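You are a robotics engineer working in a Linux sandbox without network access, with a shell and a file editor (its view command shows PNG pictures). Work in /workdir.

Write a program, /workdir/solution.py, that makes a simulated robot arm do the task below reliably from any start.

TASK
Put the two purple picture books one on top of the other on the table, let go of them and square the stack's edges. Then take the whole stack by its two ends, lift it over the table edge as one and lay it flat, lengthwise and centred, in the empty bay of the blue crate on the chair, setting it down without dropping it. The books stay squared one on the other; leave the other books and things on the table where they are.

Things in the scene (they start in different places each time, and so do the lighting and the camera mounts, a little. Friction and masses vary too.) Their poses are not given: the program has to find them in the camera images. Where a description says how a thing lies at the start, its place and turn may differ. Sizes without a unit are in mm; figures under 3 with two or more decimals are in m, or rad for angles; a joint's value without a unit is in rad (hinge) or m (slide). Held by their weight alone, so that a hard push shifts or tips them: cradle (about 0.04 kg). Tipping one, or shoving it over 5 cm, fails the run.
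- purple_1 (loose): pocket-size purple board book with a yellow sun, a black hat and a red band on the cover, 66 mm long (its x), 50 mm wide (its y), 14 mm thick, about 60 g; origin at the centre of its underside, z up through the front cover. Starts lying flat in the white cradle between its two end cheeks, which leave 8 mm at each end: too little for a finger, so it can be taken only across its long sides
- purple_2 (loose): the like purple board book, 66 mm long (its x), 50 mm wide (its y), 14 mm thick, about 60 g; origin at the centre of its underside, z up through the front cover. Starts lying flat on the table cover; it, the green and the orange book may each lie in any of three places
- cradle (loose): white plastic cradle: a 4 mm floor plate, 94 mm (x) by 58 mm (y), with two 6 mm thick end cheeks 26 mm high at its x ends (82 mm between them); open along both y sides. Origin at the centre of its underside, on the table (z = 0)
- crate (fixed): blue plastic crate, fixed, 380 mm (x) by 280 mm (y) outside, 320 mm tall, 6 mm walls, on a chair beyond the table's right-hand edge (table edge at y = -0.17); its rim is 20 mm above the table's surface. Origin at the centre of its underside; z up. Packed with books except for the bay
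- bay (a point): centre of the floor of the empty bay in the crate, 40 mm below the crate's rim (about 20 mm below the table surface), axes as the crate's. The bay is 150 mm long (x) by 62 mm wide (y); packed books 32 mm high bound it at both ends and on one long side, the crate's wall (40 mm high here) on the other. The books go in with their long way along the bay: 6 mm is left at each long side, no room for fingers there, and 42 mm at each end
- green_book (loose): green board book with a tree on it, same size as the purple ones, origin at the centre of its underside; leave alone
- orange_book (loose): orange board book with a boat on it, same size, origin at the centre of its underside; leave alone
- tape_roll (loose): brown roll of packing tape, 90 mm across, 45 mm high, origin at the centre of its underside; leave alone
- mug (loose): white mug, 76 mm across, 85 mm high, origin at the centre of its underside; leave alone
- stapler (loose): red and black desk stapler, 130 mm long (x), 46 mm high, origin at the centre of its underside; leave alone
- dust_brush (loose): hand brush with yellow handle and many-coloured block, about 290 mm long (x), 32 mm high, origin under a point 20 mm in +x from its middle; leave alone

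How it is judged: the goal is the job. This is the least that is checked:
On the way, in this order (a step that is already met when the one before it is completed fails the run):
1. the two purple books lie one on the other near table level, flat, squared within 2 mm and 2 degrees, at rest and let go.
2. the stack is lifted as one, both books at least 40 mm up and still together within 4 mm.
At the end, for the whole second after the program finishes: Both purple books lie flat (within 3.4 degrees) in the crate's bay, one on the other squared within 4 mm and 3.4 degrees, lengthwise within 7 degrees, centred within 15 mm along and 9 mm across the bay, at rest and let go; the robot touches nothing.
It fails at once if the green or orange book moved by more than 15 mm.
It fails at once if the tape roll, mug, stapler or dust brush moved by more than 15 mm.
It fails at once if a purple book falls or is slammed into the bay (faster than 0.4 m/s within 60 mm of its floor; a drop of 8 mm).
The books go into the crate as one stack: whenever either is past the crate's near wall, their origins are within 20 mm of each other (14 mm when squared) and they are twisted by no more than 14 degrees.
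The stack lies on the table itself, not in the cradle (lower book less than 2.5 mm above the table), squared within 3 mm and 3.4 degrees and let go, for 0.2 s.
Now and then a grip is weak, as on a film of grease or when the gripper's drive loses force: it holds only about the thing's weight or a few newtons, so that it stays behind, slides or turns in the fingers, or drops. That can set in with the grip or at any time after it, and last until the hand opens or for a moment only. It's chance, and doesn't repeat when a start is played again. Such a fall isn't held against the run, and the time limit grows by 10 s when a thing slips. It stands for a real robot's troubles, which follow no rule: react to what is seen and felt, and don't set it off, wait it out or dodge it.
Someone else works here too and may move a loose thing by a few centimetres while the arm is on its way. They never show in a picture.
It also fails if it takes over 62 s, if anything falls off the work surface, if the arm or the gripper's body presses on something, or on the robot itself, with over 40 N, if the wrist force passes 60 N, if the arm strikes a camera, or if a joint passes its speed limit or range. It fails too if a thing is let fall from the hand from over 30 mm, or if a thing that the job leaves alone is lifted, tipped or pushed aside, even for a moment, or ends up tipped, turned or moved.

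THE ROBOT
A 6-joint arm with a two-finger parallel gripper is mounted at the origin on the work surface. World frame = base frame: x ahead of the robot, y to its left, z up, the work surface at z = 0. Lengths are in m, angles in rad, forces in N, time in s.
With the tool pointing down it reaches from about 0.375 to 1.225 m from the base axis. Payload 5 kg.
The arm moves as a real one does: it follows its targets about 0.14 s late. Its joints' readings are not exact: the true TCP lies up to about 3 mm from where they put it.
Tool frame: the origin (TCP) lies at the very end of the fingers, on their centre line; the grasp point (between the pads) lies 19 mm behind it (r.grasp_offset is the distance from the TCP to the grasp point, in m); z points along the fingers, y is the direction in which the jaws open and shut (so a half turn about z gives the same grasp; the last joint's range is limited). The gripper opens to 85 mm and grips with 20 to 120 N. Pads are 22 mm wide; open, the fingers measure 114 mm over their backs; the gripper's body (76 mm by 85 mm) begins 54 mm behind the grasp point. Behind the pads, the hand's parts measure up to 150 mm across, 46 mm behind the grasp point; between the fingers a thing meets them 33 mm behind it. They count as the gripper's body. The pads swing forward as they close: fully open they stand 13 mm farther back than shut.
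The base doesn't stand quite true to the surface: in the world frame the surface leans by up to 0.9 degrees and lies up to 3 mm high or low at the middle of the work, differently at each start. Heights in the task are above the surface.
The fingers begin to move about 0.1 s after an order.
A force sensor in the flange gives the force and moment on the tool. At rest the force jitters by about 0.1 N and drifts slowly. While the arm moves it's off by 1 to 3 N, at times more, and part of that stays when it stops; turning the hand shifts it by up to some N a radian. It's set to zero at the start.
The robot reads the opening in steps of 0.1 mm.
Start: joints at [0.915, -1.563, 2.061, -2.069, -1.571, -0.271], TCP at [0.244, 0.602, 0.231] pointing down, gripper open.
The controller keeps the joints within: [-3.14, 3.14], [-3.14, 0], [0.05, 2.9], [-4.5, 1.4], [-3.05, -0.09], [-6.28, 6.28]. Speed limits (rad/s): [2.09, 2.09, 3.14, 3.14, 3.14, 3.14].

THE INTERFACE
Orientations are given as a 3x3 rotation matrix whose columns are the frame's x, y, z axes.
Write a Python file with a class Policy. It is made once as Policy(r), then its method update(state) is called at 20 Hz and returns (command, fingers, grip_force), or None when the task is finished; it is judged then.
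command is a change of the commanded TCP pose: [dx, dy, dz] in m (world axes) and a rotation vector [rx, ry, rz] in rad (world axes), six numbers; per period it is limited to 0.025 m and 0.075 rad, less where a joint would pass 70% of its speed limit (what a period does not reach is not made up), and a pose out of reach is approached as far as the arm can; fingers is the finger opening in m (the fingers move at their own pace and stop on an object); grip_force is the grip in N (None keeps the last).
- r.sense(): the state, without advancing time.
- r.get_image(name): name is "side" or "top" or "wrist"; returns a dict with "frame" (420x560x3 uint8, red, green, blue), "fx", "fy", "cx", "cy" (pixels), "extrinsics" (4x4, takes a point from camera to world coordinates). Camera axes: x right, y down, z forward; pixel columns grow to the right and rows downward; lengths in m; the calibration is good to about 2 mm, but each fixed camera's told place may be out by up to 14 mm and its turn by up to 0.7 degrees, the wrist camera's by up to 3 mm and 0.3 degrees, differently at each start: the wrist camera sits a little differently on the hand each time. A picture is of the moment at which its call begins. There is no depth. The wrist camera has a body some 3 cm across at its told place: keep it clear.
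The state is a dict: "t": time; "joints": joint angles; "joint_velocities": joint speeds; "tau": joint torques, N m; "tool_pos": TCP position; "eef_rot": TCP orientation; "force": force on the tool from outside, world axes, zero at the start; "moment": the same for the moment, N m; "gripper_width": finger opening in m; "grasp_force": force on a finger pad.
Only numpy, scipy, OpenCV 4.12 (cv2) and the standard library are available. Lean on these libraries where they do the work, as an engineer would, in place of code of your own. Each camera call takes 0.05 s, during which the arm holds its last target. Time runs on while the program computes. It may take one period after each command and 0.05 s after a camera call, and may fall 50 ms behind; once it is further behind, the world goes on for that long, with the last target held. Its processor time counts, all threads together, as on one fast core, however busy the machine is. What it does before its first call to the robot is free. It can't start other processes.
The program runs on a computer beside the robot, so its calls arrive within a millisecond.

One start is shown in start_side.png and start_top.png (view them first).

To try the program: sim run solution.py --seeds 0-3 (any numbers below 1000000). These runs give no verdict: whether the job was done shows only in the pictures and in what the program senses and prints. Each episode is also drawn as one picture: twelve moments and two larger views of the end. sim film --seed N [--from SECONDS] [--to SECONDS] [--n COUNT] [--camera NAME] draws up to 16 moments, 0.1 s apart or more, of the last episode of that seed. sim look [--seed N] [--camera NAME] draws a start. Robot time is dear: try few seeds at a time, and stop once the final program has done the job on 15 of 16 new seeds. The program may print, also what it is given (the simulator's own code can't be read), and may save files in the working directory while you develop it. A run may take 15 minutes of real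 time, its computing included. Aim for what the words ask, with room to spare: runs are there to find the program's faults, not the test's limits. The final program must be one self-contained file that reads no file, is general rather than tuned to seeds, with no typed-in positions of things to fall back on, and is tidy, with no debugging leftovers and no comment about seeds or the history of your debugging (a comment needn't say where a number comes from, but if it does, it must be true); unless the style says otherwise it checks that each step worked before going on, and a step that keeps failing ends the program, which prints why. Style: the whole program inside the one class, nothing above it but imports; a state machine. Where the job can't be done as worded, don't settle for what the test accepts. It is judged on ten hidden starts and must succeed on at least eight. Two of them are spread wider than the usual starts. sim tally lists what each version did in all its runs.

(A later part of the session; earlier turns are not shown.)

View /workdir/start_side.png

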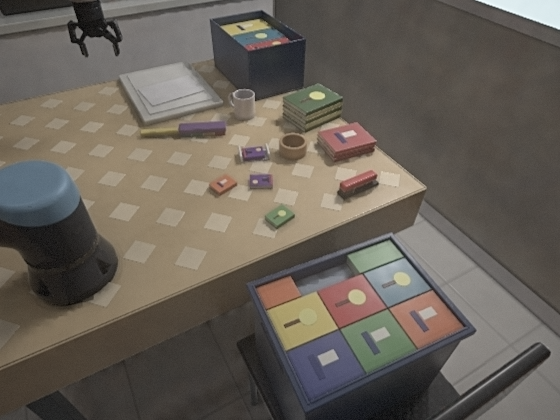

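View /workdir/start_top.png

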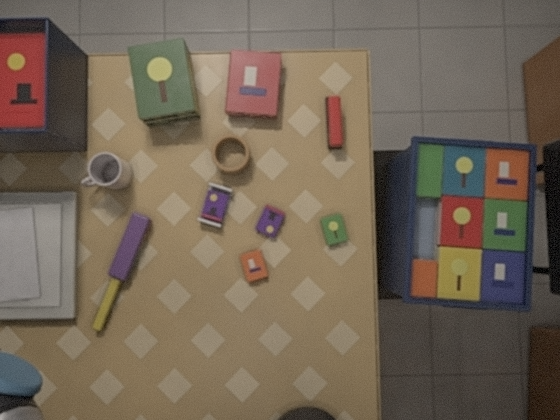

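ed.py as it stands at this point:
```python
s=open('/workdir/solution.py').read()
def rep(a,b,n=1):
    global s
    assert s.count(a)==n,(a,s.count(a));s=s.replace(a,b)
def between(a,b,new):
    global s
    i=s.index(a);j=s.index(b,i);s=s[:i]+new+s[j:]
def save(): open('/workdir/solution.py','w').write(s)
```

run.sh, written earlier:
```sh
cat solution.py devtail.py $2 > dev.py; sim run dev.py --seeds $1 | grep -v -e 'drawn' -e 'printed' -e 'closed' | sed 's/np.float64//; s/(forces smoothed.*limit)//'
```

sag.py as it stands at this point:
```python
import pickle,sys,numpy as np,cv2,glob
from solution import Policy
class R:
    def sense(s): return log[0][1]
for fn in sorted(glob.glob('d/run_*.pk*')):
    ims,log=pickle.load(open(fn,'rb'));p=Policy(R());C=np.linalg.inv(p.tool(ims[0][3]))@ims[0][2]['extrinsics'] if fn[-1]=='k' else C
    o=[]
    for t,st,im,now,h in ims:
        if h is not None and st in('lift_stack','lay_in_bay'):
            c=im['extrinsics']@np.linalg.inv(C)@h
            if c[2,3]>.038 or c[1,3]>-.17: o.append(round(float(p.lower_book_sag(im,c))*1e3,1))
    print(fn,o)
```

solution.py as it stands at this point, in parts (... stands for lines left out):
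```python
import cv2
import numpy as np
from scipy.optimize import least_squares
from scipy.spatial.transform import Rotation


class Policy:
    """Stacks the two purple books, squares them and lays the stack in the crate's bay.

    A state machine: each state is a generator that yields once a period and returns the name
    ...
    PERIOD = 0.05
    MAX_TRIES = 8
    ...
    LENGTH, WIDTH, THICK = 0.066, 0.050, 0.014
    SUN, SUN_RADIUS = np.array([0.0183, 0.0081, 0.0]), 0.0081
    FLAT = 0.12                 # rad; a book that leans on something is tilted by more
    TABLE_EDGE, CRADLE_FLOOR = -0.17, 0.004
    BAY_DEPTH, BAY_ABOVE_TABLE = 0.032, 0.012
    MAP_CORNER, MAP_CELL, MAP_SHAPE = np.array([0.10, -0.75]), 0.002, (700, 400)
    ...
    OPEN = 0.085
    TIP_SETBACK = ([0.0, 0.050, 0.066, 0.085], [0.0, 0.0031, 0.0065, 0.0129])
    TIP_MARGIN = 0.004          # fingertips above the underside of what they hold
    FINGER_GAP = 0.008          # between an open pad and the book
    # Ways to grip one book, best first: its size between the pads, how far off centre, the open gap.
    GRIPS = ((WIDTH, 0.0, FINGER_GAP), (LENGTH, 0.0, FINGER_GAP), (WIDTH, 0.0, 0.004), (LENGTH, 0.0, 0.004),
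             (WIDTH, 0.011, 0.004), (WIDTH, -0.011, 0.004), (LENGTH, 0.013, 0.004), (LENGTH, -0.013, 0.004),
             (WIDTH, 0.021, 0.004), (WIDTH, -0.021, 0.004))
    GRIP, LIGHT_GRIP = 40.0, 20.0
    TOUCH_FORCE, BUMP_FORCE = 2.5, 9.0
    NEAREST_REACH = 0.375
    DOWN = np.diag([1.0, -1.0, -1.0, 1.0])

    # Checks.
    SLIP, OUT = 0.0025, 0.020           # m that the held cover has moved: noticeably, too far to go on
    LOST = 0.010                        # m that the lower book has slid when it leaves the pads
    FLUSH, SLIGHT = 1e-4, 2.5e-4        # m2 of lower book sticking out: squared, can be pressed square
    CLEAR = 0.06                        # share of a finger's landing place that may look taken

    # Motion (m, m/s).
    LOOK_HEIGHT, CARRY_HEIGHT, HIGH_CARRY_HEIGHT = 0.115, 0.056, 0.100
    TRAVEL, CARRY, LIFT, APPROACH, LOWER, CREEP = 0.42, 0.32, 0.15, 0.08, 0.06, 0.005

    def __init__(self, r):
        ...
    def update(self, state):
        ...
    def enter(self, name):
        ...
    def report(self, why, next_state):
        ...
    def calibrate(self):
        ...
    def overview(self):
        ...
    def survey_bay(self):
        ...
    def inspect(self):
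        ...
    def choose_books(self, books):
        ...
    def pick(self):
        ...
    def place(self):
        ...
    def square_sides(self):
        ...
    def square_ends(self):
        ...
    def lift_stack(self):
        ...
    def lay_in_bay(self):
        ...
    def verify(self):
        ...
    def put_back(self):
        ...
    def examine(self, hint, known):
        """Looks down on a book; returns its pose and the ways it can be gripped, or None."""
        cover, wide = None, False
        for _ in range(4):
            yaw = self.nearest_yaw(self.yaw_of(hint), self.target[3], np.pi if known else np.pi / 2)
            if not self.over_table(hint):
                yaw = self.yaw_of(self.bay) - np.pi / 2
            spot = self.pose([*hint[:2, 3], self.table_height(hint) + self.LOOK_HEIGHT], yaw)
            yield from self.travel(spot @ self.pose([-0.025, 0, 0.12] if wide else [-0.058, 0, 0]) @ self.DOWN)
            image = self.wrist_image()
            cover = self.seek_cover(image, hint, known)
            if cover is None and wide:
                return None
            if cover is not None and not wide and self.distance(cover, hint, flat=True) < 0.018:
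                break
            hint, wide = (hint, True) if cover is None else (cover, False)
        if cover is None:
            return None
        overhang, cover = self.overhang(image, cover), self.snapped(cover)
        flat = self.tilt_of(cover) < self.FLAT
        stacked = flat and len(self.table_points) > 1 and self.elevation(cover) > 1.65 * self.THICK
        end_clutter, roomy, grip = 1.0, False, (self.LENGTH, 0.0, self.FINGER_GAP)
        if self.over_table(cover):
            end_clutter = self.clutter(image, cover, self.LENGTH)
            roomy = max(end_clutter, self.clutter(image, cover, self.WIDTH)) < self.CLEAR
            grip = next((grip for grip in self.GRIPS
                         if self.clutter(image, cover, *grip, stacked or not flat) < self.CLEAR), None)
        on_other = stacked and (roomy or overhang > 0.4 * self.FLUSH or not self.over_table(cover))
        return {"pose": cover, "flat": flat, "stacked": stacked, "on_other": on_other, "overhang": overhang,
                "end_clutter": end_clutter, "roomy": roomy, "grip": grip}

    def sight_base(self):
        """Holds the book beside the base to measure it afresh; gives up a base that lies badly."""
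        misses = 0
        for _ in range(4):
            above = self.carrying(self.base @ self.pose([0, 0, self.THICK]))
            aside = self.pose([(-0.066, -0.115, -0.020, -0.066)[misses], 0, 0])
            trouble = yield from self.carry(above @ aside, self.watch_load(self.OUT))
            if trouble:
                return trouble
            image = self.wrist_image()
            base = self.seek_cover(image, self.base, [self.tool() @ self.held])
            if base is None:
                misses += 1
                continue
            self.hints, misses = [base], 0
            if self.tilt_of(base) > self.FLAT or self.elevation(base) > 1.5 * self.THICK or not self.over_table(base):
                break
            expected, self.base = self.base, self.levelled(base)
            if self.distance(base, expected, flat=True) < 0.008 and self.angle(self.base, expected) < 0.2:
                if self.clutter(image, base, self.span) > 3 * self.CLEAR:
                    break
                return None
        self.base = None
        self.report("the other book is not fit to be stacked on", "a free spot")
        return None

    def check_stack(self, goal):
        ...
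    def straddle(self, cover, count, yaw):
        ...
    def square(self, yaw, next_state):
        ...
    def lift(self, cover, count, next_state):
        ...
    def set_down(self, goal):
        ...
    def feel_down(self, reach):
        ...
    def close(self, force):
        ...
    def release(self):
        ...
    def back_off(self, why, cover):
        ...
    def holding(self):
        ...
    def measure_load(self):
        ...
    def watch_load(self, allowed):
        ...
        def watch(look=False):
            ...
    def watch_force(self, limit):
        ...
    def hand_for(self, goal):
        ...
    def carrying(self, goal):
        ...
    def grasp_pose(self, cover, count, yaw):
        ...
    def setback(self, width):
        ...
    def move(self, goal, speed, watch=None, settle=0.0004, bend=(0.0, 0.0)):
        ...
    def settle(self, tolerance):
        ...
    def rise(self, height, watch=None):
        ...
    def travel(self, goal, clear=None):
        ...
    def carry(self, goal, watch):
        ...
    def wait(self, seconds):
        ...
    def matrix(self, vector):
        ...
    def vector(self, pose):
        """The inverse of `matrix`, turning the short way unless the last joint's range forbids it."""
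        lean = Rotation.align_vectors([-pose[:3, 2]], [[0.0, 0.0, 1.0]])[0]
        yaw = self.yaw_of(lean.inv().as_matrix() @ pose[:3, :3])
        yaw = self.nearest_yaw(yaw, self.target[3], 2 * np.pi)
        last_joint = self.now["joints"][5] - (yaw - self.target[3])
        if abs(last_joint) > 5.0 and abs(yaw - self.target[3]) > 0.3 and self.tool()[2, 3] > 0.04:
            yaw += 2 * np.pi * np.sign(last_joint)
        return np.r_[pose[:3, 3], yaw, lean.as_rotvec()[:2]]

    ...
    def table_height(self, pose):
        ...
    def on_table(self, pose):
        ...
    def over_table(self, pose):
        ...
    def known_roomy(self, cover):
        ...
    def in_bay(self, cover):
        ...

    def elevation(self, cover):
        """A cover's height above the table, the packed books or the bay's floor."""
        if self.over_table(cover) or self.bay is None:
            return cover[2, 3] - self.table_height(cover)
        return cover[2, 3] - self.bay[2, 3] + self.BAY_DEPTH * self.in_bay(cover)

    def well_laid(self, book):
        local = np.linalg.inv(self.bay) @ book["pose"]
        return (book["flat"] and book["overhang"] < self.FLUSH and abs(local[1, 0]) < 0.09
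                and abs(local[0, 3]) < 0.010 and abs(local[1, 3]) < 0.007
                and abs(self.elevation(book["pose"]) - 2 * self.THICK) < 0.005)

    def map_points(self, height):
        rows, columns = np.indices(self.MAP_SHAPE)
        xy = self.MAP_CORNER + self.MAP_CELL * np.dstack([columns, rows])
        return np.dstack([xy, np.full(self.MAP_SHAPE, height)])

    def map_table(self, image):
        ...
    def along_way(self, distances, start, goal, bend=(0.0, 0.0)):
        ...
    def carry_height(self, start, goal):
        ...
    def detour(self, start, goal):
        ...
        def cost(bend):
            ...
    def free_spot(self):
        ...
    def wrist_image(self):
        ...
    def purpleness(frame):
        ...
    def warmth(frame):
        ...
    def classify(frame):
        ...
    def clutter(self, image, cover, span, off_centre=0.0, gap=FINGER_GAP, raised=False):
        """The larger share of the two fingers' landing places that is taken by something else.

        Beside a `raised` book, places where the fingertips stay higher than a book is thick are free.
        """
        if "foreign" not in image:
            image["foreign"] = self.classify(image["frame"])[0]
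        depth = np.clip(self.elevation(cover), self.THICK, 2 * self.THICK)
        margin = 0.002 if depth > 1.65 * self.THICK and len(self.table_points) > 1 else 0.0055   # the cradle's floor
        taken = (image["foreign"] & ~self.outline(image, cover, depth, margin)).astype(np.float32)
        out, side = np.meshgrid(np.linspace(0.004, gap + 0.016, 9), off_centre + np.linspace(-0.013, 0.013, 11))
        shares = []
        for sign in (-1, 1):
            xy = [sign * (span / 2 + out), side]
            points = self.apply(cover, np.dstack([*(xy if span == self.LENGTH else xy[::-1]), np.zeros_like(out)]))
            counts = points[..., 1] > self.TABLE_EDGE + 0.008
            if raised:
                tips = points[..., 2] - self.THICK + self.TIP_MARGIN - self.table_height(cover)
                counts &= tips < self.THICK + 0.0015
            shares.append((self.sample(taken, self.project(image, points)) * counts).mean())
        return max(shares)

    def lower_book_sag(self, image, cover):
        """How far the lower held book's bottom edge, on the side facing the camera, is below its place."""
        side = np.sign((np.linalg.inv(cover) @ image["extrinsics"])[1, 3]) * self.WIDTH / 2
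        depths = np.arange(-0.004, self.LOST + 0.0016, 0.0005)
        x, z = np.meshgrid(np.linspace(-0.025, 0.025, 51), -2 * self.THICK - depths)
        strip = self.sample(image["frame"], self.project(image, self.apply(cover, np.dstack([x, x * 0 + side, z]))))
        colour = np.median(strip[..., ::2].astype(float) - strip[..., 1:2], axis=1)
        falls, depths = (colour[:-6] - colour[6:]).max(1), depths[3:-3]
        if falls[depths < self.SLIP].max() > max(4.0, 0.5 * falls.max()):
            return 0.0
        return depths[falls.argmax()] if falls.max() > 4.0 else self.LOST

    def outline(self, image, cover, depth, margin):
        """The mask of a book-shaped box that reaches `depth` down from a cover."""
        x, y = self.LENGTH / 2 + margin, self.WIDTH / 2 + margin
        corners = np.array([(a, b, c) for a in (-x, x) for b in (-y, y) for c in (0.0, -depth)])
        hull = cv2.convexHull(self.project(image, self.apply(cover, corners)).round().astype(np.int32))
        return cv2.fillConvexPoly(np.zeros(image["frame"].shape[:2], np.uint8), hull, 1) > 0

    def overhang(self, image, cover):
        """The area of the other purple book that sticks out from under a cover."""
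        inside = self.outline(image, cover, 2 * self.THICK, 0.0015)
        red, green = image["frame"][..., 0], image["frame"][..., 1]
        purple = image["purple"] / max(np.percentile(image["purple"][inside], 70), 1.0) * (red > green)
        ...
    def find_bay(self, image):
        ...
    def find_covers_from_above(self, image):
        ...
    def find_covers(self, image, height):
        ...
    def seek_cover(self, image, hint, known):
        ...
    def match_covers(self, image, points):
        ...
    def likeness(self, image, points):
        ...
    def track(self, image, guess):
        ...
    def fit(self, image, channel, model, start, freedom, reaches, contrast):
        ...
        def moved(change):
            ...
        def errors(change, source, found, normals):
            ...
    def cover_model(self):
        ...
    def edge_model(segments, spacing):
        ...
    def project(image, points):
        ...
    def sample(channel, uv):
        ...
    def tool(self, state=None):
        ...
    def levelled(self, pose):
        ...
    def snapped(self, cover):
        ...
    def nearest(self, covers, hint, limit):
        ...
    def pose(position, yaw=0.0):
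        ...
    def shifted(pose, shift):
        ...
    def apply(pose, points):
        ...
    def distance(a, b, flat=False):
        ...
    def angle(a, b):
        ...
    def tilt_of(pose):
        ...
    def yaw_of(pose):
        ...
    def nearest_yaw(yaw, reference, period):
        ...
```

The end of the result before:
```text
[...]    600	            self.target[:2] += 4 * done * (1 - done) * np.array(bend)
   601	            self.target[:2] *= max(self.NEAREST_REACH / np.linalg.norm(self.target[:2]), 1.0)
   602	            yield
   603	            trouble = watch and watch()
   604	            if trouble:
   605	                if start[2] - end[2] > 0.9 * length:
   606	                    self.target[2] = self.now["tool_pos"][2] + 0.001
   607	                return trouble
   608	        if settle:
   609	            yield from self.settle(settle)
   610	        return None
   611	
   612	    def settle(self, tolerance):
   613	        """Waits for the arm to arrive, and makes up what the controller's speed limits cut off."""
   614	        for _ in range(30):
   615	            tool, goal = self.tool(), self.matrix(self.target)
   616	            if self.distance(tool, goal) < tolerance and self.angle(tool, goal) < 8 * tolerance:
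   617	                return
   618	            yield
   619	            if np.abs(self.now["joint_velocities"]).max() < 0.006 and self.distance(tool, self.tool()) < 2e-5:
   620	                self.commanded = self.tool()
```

```bash
cd /workdir; python3 - <<'E'
import pickle,numpy as np,cv2
from solution import Policy
np.set_printoptions(precision=1,suppress=True,linewidth=200)
class R:
    def sense(s): return log[0][1]
o=[]
ims,log=pickle.load(open('d/run_39753269737.pk','rb'));p=Policy(R());C=np.linalg.inv(p.tool(ims[0][3]))@ims[0][2]['extrinsics']
for t,st,im,now,h in ims:
    if h is not None and t>19:
        c=im['extrinsics']@np.linalg.inv(C)@h;print(round(t,2),st,c[:3,3]*1e3,round(p.lower_book_sag(im,c)*1e3,1),round(now['grasp_force']))
        if 20<t<21.3 and len(o)<6:o.append(im['frame'][...,::-1])
print([(round(s['t'],1),(s['tool_pos']*1e3).round().tolist()) for _,s,_ in log[::6] if 31<s['t']<41])
ims,log=pickle.load(open('d/run_16237915470.pk','rb'))
o+=[im['frame'][...,::-1] for t,st,im,now,h in ims if 14.85<t<20.5][:9]
while len(o)%3:o.append(o[0]*0)
cv2.imwrite('m.png',np.vstack([np.hstack(o[i:i+3]) for i in range(0,len(o),3)]))
E
```

View /workdir/m.png

```text
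19.93 lift_stack [481.  -19.7  29.9] 0.0 43
20.18 lift_stack [481.5 -19.5  31.9] 0.0 44
20.18 lift_stack [481.5 -19.5  34.9] 6.5 44
20.38 put_back [481.9 -19.6  40.6] 0.0 44
20.38 put_back [481.8 -19.6  41.1] 0.0 44
20.77 put_back [482.1 -19.7  37.5] 0.0 44
21.02 put_back [482.  -19.7  31.9] 5.5 44
21.02 put_back [482.1 -19.7  31.7] 5.0 44
21.32 put_back [482.1 -19.7  31.2] 4.5 44
21.32 put_back [482.1 -19.7  31.1] 4.0 44
21.68 put_back [482.1 -19.7  30.1] 0.0 44
21.98 put_back [482.1 -19.7  28.8] 0.0 44
30.93 lift_stack [481.8 -20.6  30.2] 0.0 44
31.18 lift_stack [482.1 -20.4  32.6] 0.0 44
31.43 lift_stack [482.3 -20.4  53.1] 0.0 44
31.68 lift_stack [482.6 -20.5  77.1] 0.0 44
31.77 lift_stack [482.7 -20.6  82.2] 0.0 44
32.02 lay_in_bay [483.6 -22.4  84.4] 0.0 44
32.27 lay_in_bay [489.5 -33.   84.5] 0.0 44
32.52 lay_in_bay [496.6 -47.5  84.8] 0.0 44
32.77 lay_in_bay [502.9 -61.9  85. ] 0.0 44
33.02 lay_in_bay [508.4 -76.4  85. ] 0.0 44
33.27 lay_in_bay [512.9 -90.8  85.1] 0.0 44
33.52 lay_in_bay [ 516.6 -105.    85.4] 0.0 44
33.77 lay_in_bay [ 519.5 -119.3   85.4] 0.0 44
34.02 lay_in_bay [ 521.5 -133.5   85.7] 0.0 44
34.27 lay_in_bay [ 522.7 -147.6   85.9] 0.0 44
34.52 lay_in_bay [ 523.1 -161.6   86.1] 0.0 44
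34.77 lay_in_bay [ 522.5 -175.8   85.9] 0.0 44
35.02 lay_in_bay [ 521.2 -189.9   86. ] 0.0 44
35.27 lay_in_bay [ 519.2 -203.9   86.2] 0.0 44
35.52 lay_in_bay [ 516.5 -218.1   86.6] 0.0 44
35.77 lay_in_bay [ 512.6 -232.1   86.5] 0.0 44
36.02 lay_in_bay [ 508.2 -246.3   86.6] 0.0 44
36.27 lay_in_bay [ 502.8 -260.4   86.6] 0.0 44
36.52 lay_in_bay [ 496.6 -274.6   86.6] 0.0 44
36.77 lay_in_bay [ 489.5 -289.    86.8] 0.0 44
37.02 lay_in_bay [ 483.3 -300.6   87.1] 0.0 44
37.17 lay_in_bay [ 481.9 -303.1   87.1] 0.0 44
37.48 lay_in_bay [ 481.8 -303.5   83.9] 0.0 44
37.73 lay_in_bay [ 481.8 -303.4   72.6] 0.0 44
37.98 lay_in_bay [ 481.8 -303.4   60.6] 0.0 44
38.23 lay_in_bay [ 481.8 -303.4   48.6] 0.0 44
38.48 lay_in_bay [ 481.8 -303.4   36.6] 0.0 44
38.73 lay_in_bay [ 481.8 -303.4   24.6] 0.0 44
39.08 lay_in_bay [ 481.6 -303.4   14.7] 10.0 44
[(31.3, [481.0, -20.0, 12.0]), (31.7, [482.0, -20.0, 47.0]), (32.1, [485.0, -25.0, 54.0]), (32.5, [494.0, -44.0, 55.0]), (32.9, [505.0, -67.0, 55.0]), (33.2, [512.0, -87.0, 55.0]), (33.6, [518.0, -110.0, 55.0]), (34.0, [522.0, -130.0, 55.0]), (34.4, [524.0, -153.0, 56.0]), (34.7, [524.0, -172.0, 56.0]), (35.1, [521.0, -196.0, 56.0]), (35.5, [518.0, -215.0, 56.0]), (35.9, [511.0, -239.0, 56.0]), (36.2, [504.0, -258.0, 57.0]), (36.6, [494.0, -282.0, 57.0]), (37.0, [484.0, -300.0, 57.0]), (37.4, [481.0, -304.0, 57.0]), (37.7, [481.0, -304.0, 42.0]), (38.1, [481.0, -304.0, 23.0]), (38.5, [481.0, -304.0, 6.0]), (38.9, [481.0, -304.0, -12.0]), (39.2, [481.0, -304.0, -16.0]), (39.6, [481.0, -304.0, -17.0]), (39.9, [481.0, -304.0, -19.0]), (40.3, [481.0, -304.0, -19.0]), (40.6, [481.0, -304.0, -12.0]), (40.9, [481.0, -304.0, 25.0])]
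```

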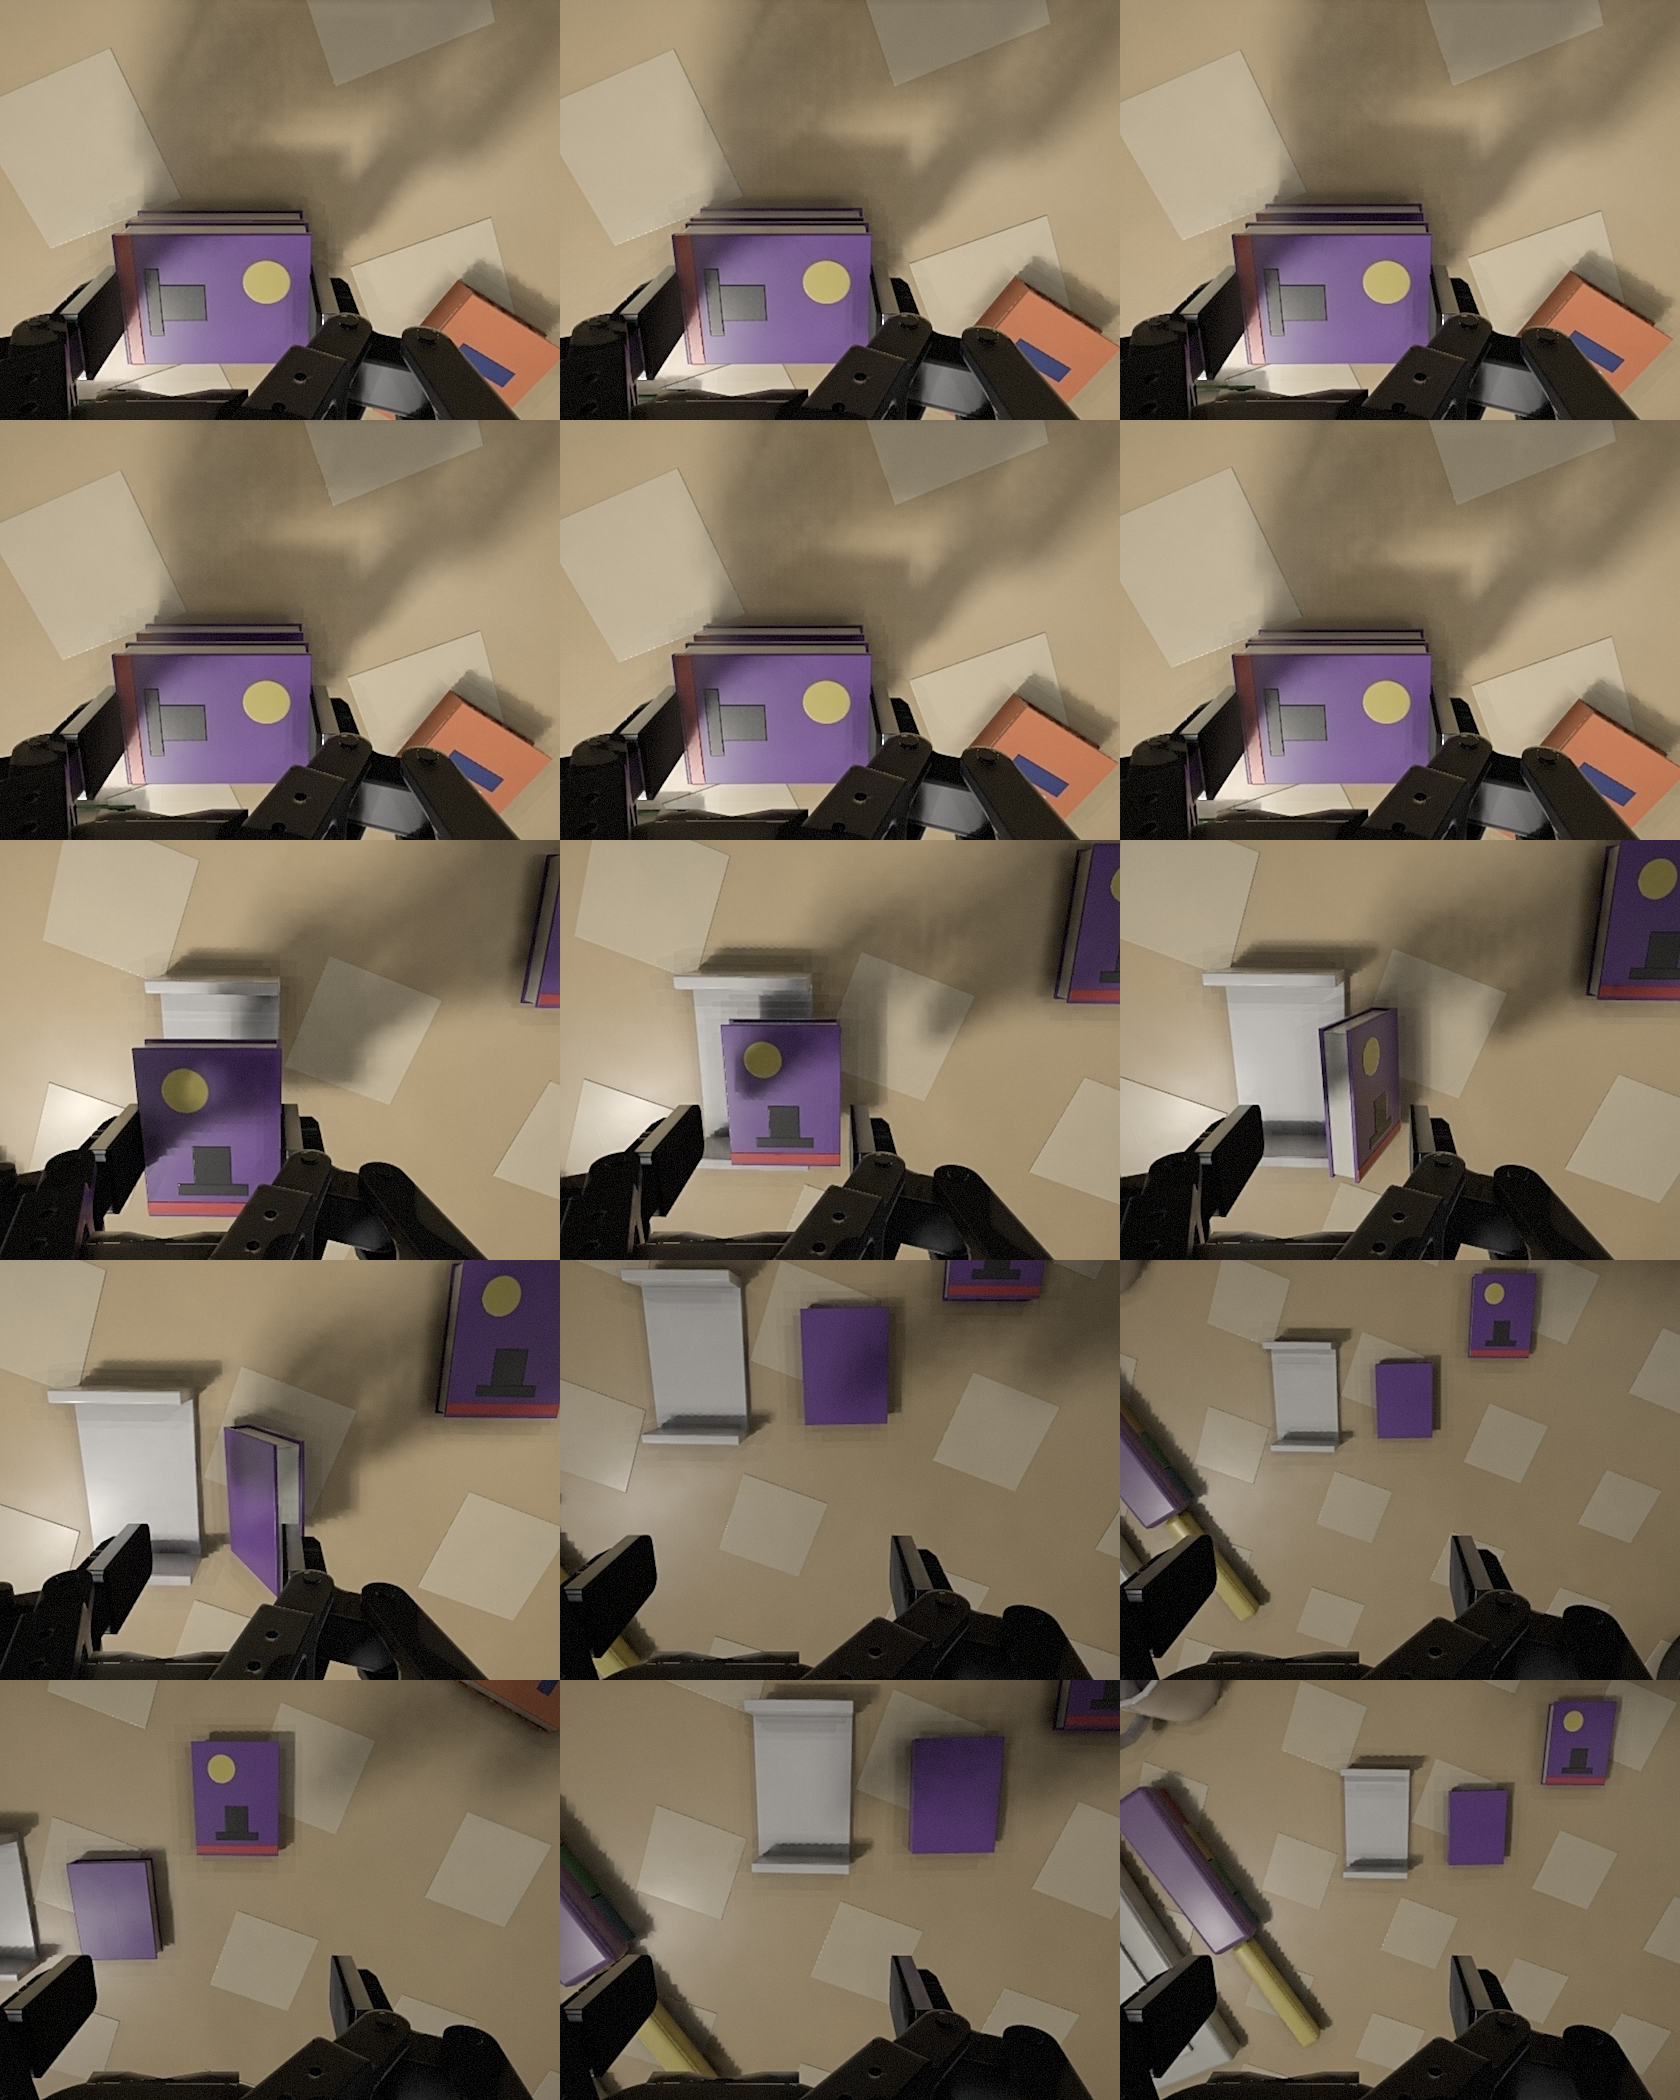

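```bash
cd /workdir; python3 - <<'E'
from ed import *
between("    def lower_book_sag","    def outline",'''    def lower_book_sag(self, image, cover):
        """How far the lower held book's bottom edge, on the side facing the camera, is below its place."""
        side = np.sign((np.linalg.inv(cover) @ image["extrinsics"])[1, 3]) * self.WIDTH / 2
        depths = np.arange(-0.006, 2 * self.LOST, 0.0005)
        x, z = np.meshgrid(np.linspace(-0.025, 0.025, 51), -2 * self.THICK - depths)
        uv = self.project(image, self.apply(cover, np.dstack([x, np.full_like(x, side), z])))
        red, green, blue = np.median(self.sample(image["frame"], uv), axis=1).T
        colour = gaussian_filter1d((np.c_[red, blue] - green[:, None]) / (green[:, None] + 40), 1.5, axis=0)
        falls = (colour[:-6] - colour[6:]).max(1)
        edges = depths[3:-3][find_peaks(falls, height=max(0.04, 0.4 * falls.max()), prominence=0.02)[0]]
        edges = edges[edges > -self.SLIP]
        if not len(edges):
            return self.LOST
        # A book that has stayed behind shows several edges, with only the table beyond the last.
        just_lifted = self.distance(cover, self.origin) < 2 * self.LOST
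        sag = edges[-1] if just_lifted else edges[0]
        return sag if sag > self.SLIP else 0.0

''')
rep("from scipy.optimize import least_squares\n","from scipy.ndimage import gaussian_filter1d\nfrom scipy.optimize import least_squares\nfrom scipy.signal import find_peaks\n")
between('        last_joint = self.now["joints"]','        return np.r_[pose[:3, 3], yaw','''        if abs(yaw - self.target[3]) > 0.3 and not self.YAW_RANGE[0] < yaw < self.YAW_RANGE[1]:
            yaw -= 2 * np.pi * np.sign(yaw)
''')
rep("turning the short way unless the last joint's range forbids it","turning the short way unless that leaves YAW_RANGE")
rep("    NEAREST_REACH = 0.375\n","    NEAREST_REACH = 0.375\n    YAW_RANGE = (-4.6, 2.5)     # rad; spares the last joint's limits and has the turn at the bay in its middle\n")
save()
E
cat > sag.py <<'E'
import pickle,sys,numpy as np,cv2,glob
from solution import Policy
class R:
    def sense(s): return log[0][1]
for fn in sorted(glob.glob('d/run_*.pk')):
    ims,log=pickle.load(open(fn,'rb'));p=Policy(R());C=np.linalg.inv(p.tool(ims[0][3]))@ims[0][2]['extrinsics']
    o=[];last=None
    for t,st,im,now,h in ims:
        if h is not None and st in('lift_stack','lay_in_bay','put_back'):
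            c=im['extrinsics']@np.linalg.inv(C)@h
            if st=='lift_stack' and last!=st: p.origin=c
            if p.origin is not None and (c[2,3]>.045 or c[1,3]>-.18): o.append(f'{c[2,3]*1e3-p.origin[2,3]*1e3:.0f}:{p.lower_book_sag(im,c)*1e3:.1f}')
            last=st
        else: last=None
    print(fn,*o)
E
python3 sag.py
```

```text
d/run_16237915470.pk
d/run_39753269737.pk 0:0.0 2:4.0 5:6.0 11:12.5 11:13.0 8:10.0 2:4.5 2:4.5 1:4.5 1:4.5 0:3.0 -1:0.0 0:0.0 2:0.0 23:0.0 47:0.0 52:0.0 54:0.0 54:0.0 55:0.0 55:0.0 55:0.0 55:0.0 55:0.0 55:0.0 55:0.0 56:0.0 56:0.0 56:0.0 56:0.0 56:0.0 56:0.0 56:0.0 56:0.0 56:0.0 56:0.0 57:0.0 57:0.0 57:0.0 54:0.0 42:0.0 30:0.0 18:0.0
```

```bash
cd /workdir; sed -i 's/^    ims,log=pickle.load(open(fn,.rb.));p=Policy(R());/    ims,log=pickle.load(open(fn,"rb"));p=Raw(R());/; s/^for fn in/import types,inspect,textwrap,solution\nsrc=textwrap.dedent(inspect.getsource(Policy.lower_book_sag)).replace("sag if sag > self.SLIP else 0.0","sag");ns=dict(vars(solution));exec(src,ns)\nclass Raw(Policy): lower_book_sag=ns["lower_book_sag"]\nfor fn in/' sag.py; sh run.sh 40-45 | grep -v -e examine -e ' bay (' ; python3 sag.py
```

```text
seed 40: ran (28.67 s, 0.07 s of it while the program computed)
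  peaks : {'wrist_N': 9.9, 'joint_speed': 0.61}
    d/run_77861703151.pk
    14.03 set_down None err [ 0.1 -0.1 -0.9] held ('[-0.3  0.5 12.5]', '[-179.8    0.8]') sag 0.0 Fz [-0.2 -0.2  0.5  8.3]
    25.38 set_down None err [-0.2 -0.  -0.3] held ('[-0.   0.3 30.7]', '[90.2  1.1]') sag 0.0 Fz [-0.6 -0.6 -0.5  3.4]
    27.32 FINAL (('[ 0.3 -0.9 -5.9]', '[0. 0.]'), 0)
    27.3 s, verify: the stack lies in the bay -> done
    timeline overview@0.1 survey_bay@0.1 inspect@3.0 pick@5.8 place@8.8 square_sides@14.3 square_ends@15.5 lift_stack@19.8 lay_in_bay@21.1 verify@25.6 done@27.3
seed 41: ran (38.07 s, 0.07 s of it while the program computed)
  peaks : {'wrist_N': 11.35, 'joint_speed': 0.53}; upsets: ['purple_2 was moved 15 mm at 1.7 s']
    d/run_78027840978.pk
    13.80 set_down None err [ 0.1 -0.1  1.1] held ('[-0.2  0.3 12.6]', '[-179.9    0.5]') sag 0.0 Fz [-0.  -0.3 -0.1  6.5]
    20.4 s, lift_stack: slipping -> put_back
    20.85 set_down None err [-0.3 -0.2  0.4] held ('[-0.   0.4 17.6]', '[-90.    1.2]') sag 0.0 Fz [0.1 0.1 1.7 4.8]
    34.75 set_down None err [ 0.  -0.1 -0.1] held ('[-0.2  0.4 30.5]', '[-90.    0.7]') sag 0.0 Fz [-1.1 -1.2 -1.2  7.7]
    36.65 FINAL (('[-0.6 -0.4 -5.5]', '[-180.    0.]'), 0)
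    36.6 s, verify: the stack lies in the bay -> done
    timeline overview@0.1 survey_bay@0.1 inspect@2.9 pick@5.3 place@8.3 square_sides@14.1 square_ends@15.2 lift_stack@19.6 put_back@20.4 square_sides@21.1 square_ends@24.9 lift_stack@29.2 lay_in_bay@30.6 verify@35.0 done@36.6
seed 42: ran (30.39 s, 0.14 s of it while the program computed)
  peaks : {'wrist_N': 12.94, 'joint_speed': 0.49}
    d/run_77529598107.pk
    15.14 set_down None err [ 0.3 -0.1  0. ] held ('[-0.   0.4 13.3]', '[0.1 0.5]') sag 0.0 Fz [-0.4 -0.3  1.2 11.4]
    27.04 set_down None err [-0.1 -0.3 -0.6] held ('[-0.4  0.5 30.4]', '[-89.8   0.6]') sag 0.0 Fz [-1.4 -1.3 -1.5  8.4]
    29.04 FINAL (('[-0.1 -1.8 -5.1]', '[-179.8    0. ]'), 0)
    29.0 s, verify: the stack lies in the bay -> done
    timeline overview@0.1 survey_bay@0.1 inspect@3.1 pick@6.0 place@9.0 square_sides@15.4 square_ends@16.6 lift_stack@20.9 lay_in_bay@22.2 verify@27.3 done@29.0
seed 43: ran (29.91 s, 0.11 s of it while the program computed)
  peaks : {'wrist_N': 9.87, 'joint_speed': 0.5}
    d/run_77513966954.pk
    14.11 set_down None err [-0.3 -0.   0.5] held ('[ 0.1  0.3 13.2]', '[-0.   1.4]') sag 0.0 Fz [ 0.2 -0.2  0.2  2.9]
    26.61 set_down None err [-0.1 -0.  -0.6] held ('[-0.3  0.4 30.6]', '[-90.1   1.2]') sag 0.0 Fz [-0.3 -0.6 -0.6  3.6]
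    28.56 FINAL (('[-0.6 -1.2 -4.7]', '[-179.8    0. ]'), 0)
    28.6 s, verify: the stack lies in the bay -> done
    timeline overview@0.1 survey_bay@0.1 inspect@3.1 pick@5.7 place@8.7 square_sides@14.4 square_ends@15.6 lift_stack@20.0 lay_in_bay@21.3 verify@26.9 done@28.6
seed 44: ran (28.73 s, 0.08 s of it while the program computed)
  peaks : {'wrist_N': 9.49, 'joint_speed': 0.53}
    d/run_37178119881.pk
    12.73 set_down None err [ 0.  -0.   1.6] held ('[ 0.2  0.4 13.6]', '[0.1 1.5]') sag 0.0 Fz [-0.1 -0.2  0.7  3.4]
    25.43 set_down None err [-0.1  0.2 -0.8] held ('[-0.2  0.4 30.3]', '[90.   0.7]') sag 0.0 Fz [-0.6 -0.9 -0.4  6.8]
    27.38 FINAL (('[-0.3 -0.4 -7.3]', '[0.3 0. ]'), 0)
    27.4 s, verify: the stack lies in the bay -> done
    timeline overview@0.1 survey_bay@0.1 inspect@3.0 pick@5.6 place@8.6 square_sides@13.0 square_ends@14.2 lift_stack@18.5 lay_in_bay@19.8 verify@25.7 done@27.4
seed 45: ran (29.53 s, 0.08 s of it while the program computed)
  peaks : {'wrist_N': 10.54, 'joint_speed': 0.5}
    d/run_56759524871.pk
    13.28 set_down None err [ 0.  -0.1  0.4] held ('[ 0.1  0.3 13.3]', '[0.1 1.3]') sag 0.0 Fz [-0.5 -0.2  0.2  2.3]
    26.23 set_down None err [-0.   0.  -0.9] held ('[-0.3  0.3 30.6]', '[90.1  0.4]') sag 0.0 Fz [-1.1 -1.1  0.5  7.5]
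    28.18 FINAL (('[-0.5 -1.1 -6.1]', '[0. 0.]'), 0)
    28.2 s, verify: the stack lies in the bay -> done
    timeline overview@0.1 survey_bay@0.1 inspect@3.0 pick@6.1 place@9.0 square_sides@13.6 square_ends@14.8 lift_stack@19.1 lay_in_bay@20.4 verify@26.5 done@28.2
6 run
d/run_16237915470.pk
d/run_37178119881.pk 0:0.0 3:1.0 23:-1.0 47:0.0 52:0.5 57:0.5 61:0.5 61:0.5 61:0.5 61:1.0 61:0.5 61:-0.5 61:0.0 61:0.5 61:-0.5 61:-0.5 58:0.0 47:0.0 35:-0.5 23:0.5
d/run_39753269737.pk 0:-1.5 2:4.0 5:6.0 11:12.5 11:13.0 8:10.0 2:4.5 2:4.5 1:4.5 1:4.5 0:3.0 -1:1.5 0:-0.5 2:1.5 23:1.0 47:0.5 52:0.5 54:0.5 54:1.0 55:1.0 55:0.5 55:-0.5 55:0.5 55:0.5 55:1.5 55:0.5 56:0.5 56:0.0 56:0.5 56:0.5 56:1.5 56:1.5 56:2.0 56:2.0 56:1.0 56:0.5 57:0.5 57:0.0 57:0.0 54:0.0 42:0.0 30:0.0 18:-0.5
d/run_56759524871.pk 0:-1.0 3:0.0 23:0.0 47:0.0 52:0.0 54:0.0 54:0.5 55:0.0 55:-0.5 55:0.5 55:0.5 56:0.0 56:0.5 56:0.0 57:0.0 57:0.5 53:0.5 42:0.5 30:0.5 18:1.0
d/run_77513966954.pk 0:0.5 3:1.0 23:1.5 47:1.0 51:0.5 56:0.5 58:0.5 58:0.5 58:0.5 59:0.0 59:1.0 59:1.0 58:0.0 59:0.5 59:1.0 55:1.0 44:1.0 32:0.5 20:0.0
d/run_77529598107.pk 0:1.0 3:1.5 23:1.5 47:1.5 52:1.5 54:1.0 54:1.5 54:1.5 54:1.5 54:1.5 54:1.5 54:0.5 50:1.0 39:1.0 27:1.0 15:1.0
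d/run_77861703151.pk 0:-1.0 3:-1.0 23:-0.5 47:-1.5 52:-2.0 54:-2.0 55:-2.0 56:-0.5 56:-0.5 57:-1.0 57:-0.5 54:-0.5 42:-0.5 30:-0.5 18:-0.5
d/run_78027840978.pk 0:-0.5 -0:0.5 2:2.5 3:3.5 7:7.0 0:0.5 -0:0.0 0:-0.5 3:0.5 23:1.0 47:-0.5 52:-0.5 54:-0.5 55:-0.5 56:0.5 57:-1.0 58:-1.0 59:-0.5 55:-0.5 44:-0.5 32:-0.5 20:-0.5
```

```bash
cd /workdir; python3 - <<'E'
from ed import *
rep("np.arange(-0.006, 2 * self.LOST, 0.0005)","np.arange(-0.008, 2 * self.LOST, 0.0005)")
rep("        edges = edges[edges > -self.SLIP]\n","        edges = edges[edges > -0.005]\n")
rep("return sag if sag > self.SLIP else 0.0","return sag if sag > self.SAG else 0.0")
rep("    LOST = 0.010                        # m that the lower book has slid when it leaves the pads\n","    SAG, LOST = 0.0033, 0.010           # m that the lower book has slid: noticeably, out of the pads\n")
rep("stacked = flat and len(self.table_points) > 1 and self.elevation(cover) > 1.65 * self.THICK","stacked = flat and self.second_storey(cover)")
rep("margin = 0.002 if depth > 1.65 * self.THICK and len(self.table_points) > 1 else 0.0055   # the cradle's floor","margin = 0.0015 + (0.0005 if self.second_storey(cover) else self.CRADLE_FLOOR)")
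rep('''    def well_laid''','''    def second_storey(self, cover):
        """Whether a cover lies a book higher than a single one would, once the table's lean is known."""
        limit = 1.5 * self.THICK + (self.CRADLE_FLOOR / 2 if self.over_table(cover) else 0.0)
        return len(self.table_points) > 1 and self.elevation(cover) > limit

    def well_laid''')
between('        return (book["flat"] and book["overhang"]',"    def map_points",'''        return (book["stacked"] and book["overhang"] < self.FLUSH and local[2, 3] < 0.001
                and abs(local[0, 3]) < 0.010 and abs(local[1, 3]) < 0.007 and abs(local[1, 0]) < 0.09)

''')
rep("self.elevation(base) > 1.5 * self.THICK or","self.second_storey(base) or")
save()
E
mkdir -p lk; for s in $(seq 100 135); do f=$(sim look --seed $s --camera top | awk '{print $2}'); mv $f lk/$s.png; done
cat > lk.py <<'E'
import pickle,glob,numpy as np,cv2
from solution import Policy
D=pickle.load(open(sorted(glob.glob('d/start*'))[0],'rb'))
class R:
    def sense(s): return D['st']
p=Policy(R());o=[]
for f in sorted(glob.glob('lk/*')):
    fr=cv2.imread(f)[...,::-1].copy();row=[]
    for gain in ([1,1,1],[.55,.55,.55],[1.12,1,.85],[.9,1,1.15]):
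        im=dict(D['top'],frame=np.clip(fr*np.array(gain),0,255).astype('u1'));im['purple']=p.purpleness(im['frame'])
        m=p.match_covers(im,p.map_points(.014));b=p.find_bay(im)
        if gain==[1,1,1]: b0=b;m0=m;p.map_table(im);im0=im
        row.append(' '.join(f'{s:.2f}' for s,c in m[:3]).ljust(15)+('none' if b is None else f'{p.distance(b,b0)*1e3:3.0f}'))
    print(f,' | '.join(row))
    v=fr[...,::-1].copy()
    for T in [c for s,c in m0[:2]]+[b0]:
        q=p.project(im0,p.apply(T,np.array([[0,0,0],[.07,0,0]]))).astype(int).tolist();cv2.line(v,*q,(0,255,255),2)
    o.append(cv2.resize(v[70:350,60:540],(320,187),interpolation=cv2.INTER_AREA))
cv2.imwrite('m.png',np.vstack([np.hstack(o[i:i+6]) for i in range(0,36,6)]))
E
python3 lk.py
```

View /workdir/m.png

```text
lk/100.png 0.79 0.77        0 |                  4 | 0.79 0.77      277 | 0.79 0.76        6
lk/101.png 0.78 0.76        0 | 0.78 0.76        4 | 0.77 0.77      104 | 0.78 0.75        4
lk/102.png 0.79 0.76        0 | 0.79             4 | 0.79 0.76      255 | 0.78 0.76        4
lk/103.png 0.79 0.77 0.34   0 | 0.79 0.77        4 | 0.78 0.77       89 | 0.78 0.77        6
lk/104.png 0.78 0.78        0 | 0.78 0.78        4 | 0.78 0.77      none | 0.77 0.77        6
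lk/105.png 0.75 0.75        0 | 0.75 0.75        3 | 0.74 0.73       14 | 0.78 0.76        4
lk/106.png 0.79 0.75        0 | 0.79 0.75        4 | 0.78 0.75       12 | 0.78 0.75        6
lk/107.png 0.76 0.75 0.35   0 | 0.75             4 | 0.76 0.75 0.35 105 | 0.75 0.75        6
lk/108.png 0.78 0.77        0 | 0.78 0.77        3 | 0.76 0.74        8 | 0.77 0.76        6
lk/109.png 0.77 0.76 0.37   0 | 0.77 0.76        3 | 0.77 0.76 0.38 266 | 0.77 0.75        3
lk/110.png 0.77 0.76        0 | 0.77 0.76        4 | 0.76 0.75      261 | 0.77 0.75        6
lk/111.png 0.78 0.75 0.36   0 | 0.78 0.75        2 | 0.77 0.77       82 | 0.77 0.75        4
lk/112.png 0.76 0.75 0.36   0 | 0.76 0.75        4 | 0.75 0.74 0.33 263 | 0.76 0.76        7
lk/113.png 0.77 0.76        0 | 0.77 0.77        4 | 0.77 0.76      none | 0.76 0.76        6
lk/114.png 0.75 0.75 0.38   0 | 0.75 0.75        6 | 0.74 0.73 0.36  10 | 0.76 0.75 0.39   8
lk/115.png 0.77 0.75 0.34   0 | 0.77             4 | 0.77 0.73      261 | 0.76 0.75        6
lk/116.png 0.76 0.75        0 | 0.76 0.75        4 | 0.75 0.74 0.39 262 | 0.76 0.75        6
lk/117.png 0.78 0.77        0 | 0.78 0.77        2 | 0.77 0.76       97 | 0.78 0.76        4
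lk/118.png 0.77 0.72 0.41   0 | 0.72             3 | 0.77 0.71 0.38 279 | 0.77 0.73        6
lk/119.png 0.76 0.75 0.34   0 | 0.75 0.75        3 | 0.74 0.74      284 | 0.76 0.74        4
lk/120.png 0.79 0.78 0.35   0 | 0.78 0.78        3 | 0.78 0.78      113 | 0.78 0.76        4
lk/121.png 0.78 0.78        0 | 0.78 0.78        6 | 0.77 0.76        8 | 0.79 0.78        8
lk/122.png 0.78 0.78        0 |                  4 | 0.78 0.77      none | 0.78 0.77        7
lk/123.png 0.77 0.75 0.37   0 | 0.77 0.75        4 | 0.77 0.76 0.37  13 | 0.77 0.75        6
lk/124.png 0.76 0.75        0 | 0.75 0.74        2 | 0.76 0.75      none | 0.75 0.74        4
lk/125.png 0.78 0.77 0.41   0 | 0.78 0.77        6 | 0.75 0.75 0.39 276 | 0.79 0.77        8
lk/126.png 0.78 0.77 0.36   0 | 0.78 0.77        4 | 0.77 0.76 0.36 259 | 0.78 0.77        6
lk/127.png 0.80 0.74        0 | 0.78             6 | 0.77 0.73      none | 0.80 0.75        6
lk/128.png 0.77 0.77        0 | 0.77 0.77        4 | 0.78 0.77 0.37 110 | 0.77 0.76        4
lk/129.png 0.78 0.72 0.35   0 | 0.78 0.72        4 | 0.78 0.71 0.34  12 | 0.77 0.72 0.35   4
lk/130.png 0.77 0.76        0 | 0.77 0.76        3 | 0.76 0.75       12 | 0.77 0.75        6
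lk/131.png 0.78 0.77 0.36   0 | 0.77 0.76        4 | 0.78 0.77 0.35 277 | 0.76 0.72        6
lk/132.png 0.77 0.72 0.35   0 | 0.77             4 | 0.76            18 | 0.76 0.75        6
lk/133.png 0.78 0.78        0 | 0.78 0.78        4 | 0.78 0.76      265 | 0.78 0.77        8
lk/134.png 0.76 0.75        0 | 0.76 0.75        4 | 0.76 0.74      none | 0.76 0.75        4
lk/135.png 0.79 0.77 0.35   0 | 0.79 0.77        6 | 0.78 0.76 0.33  10 | 0.79 0.77        8
```

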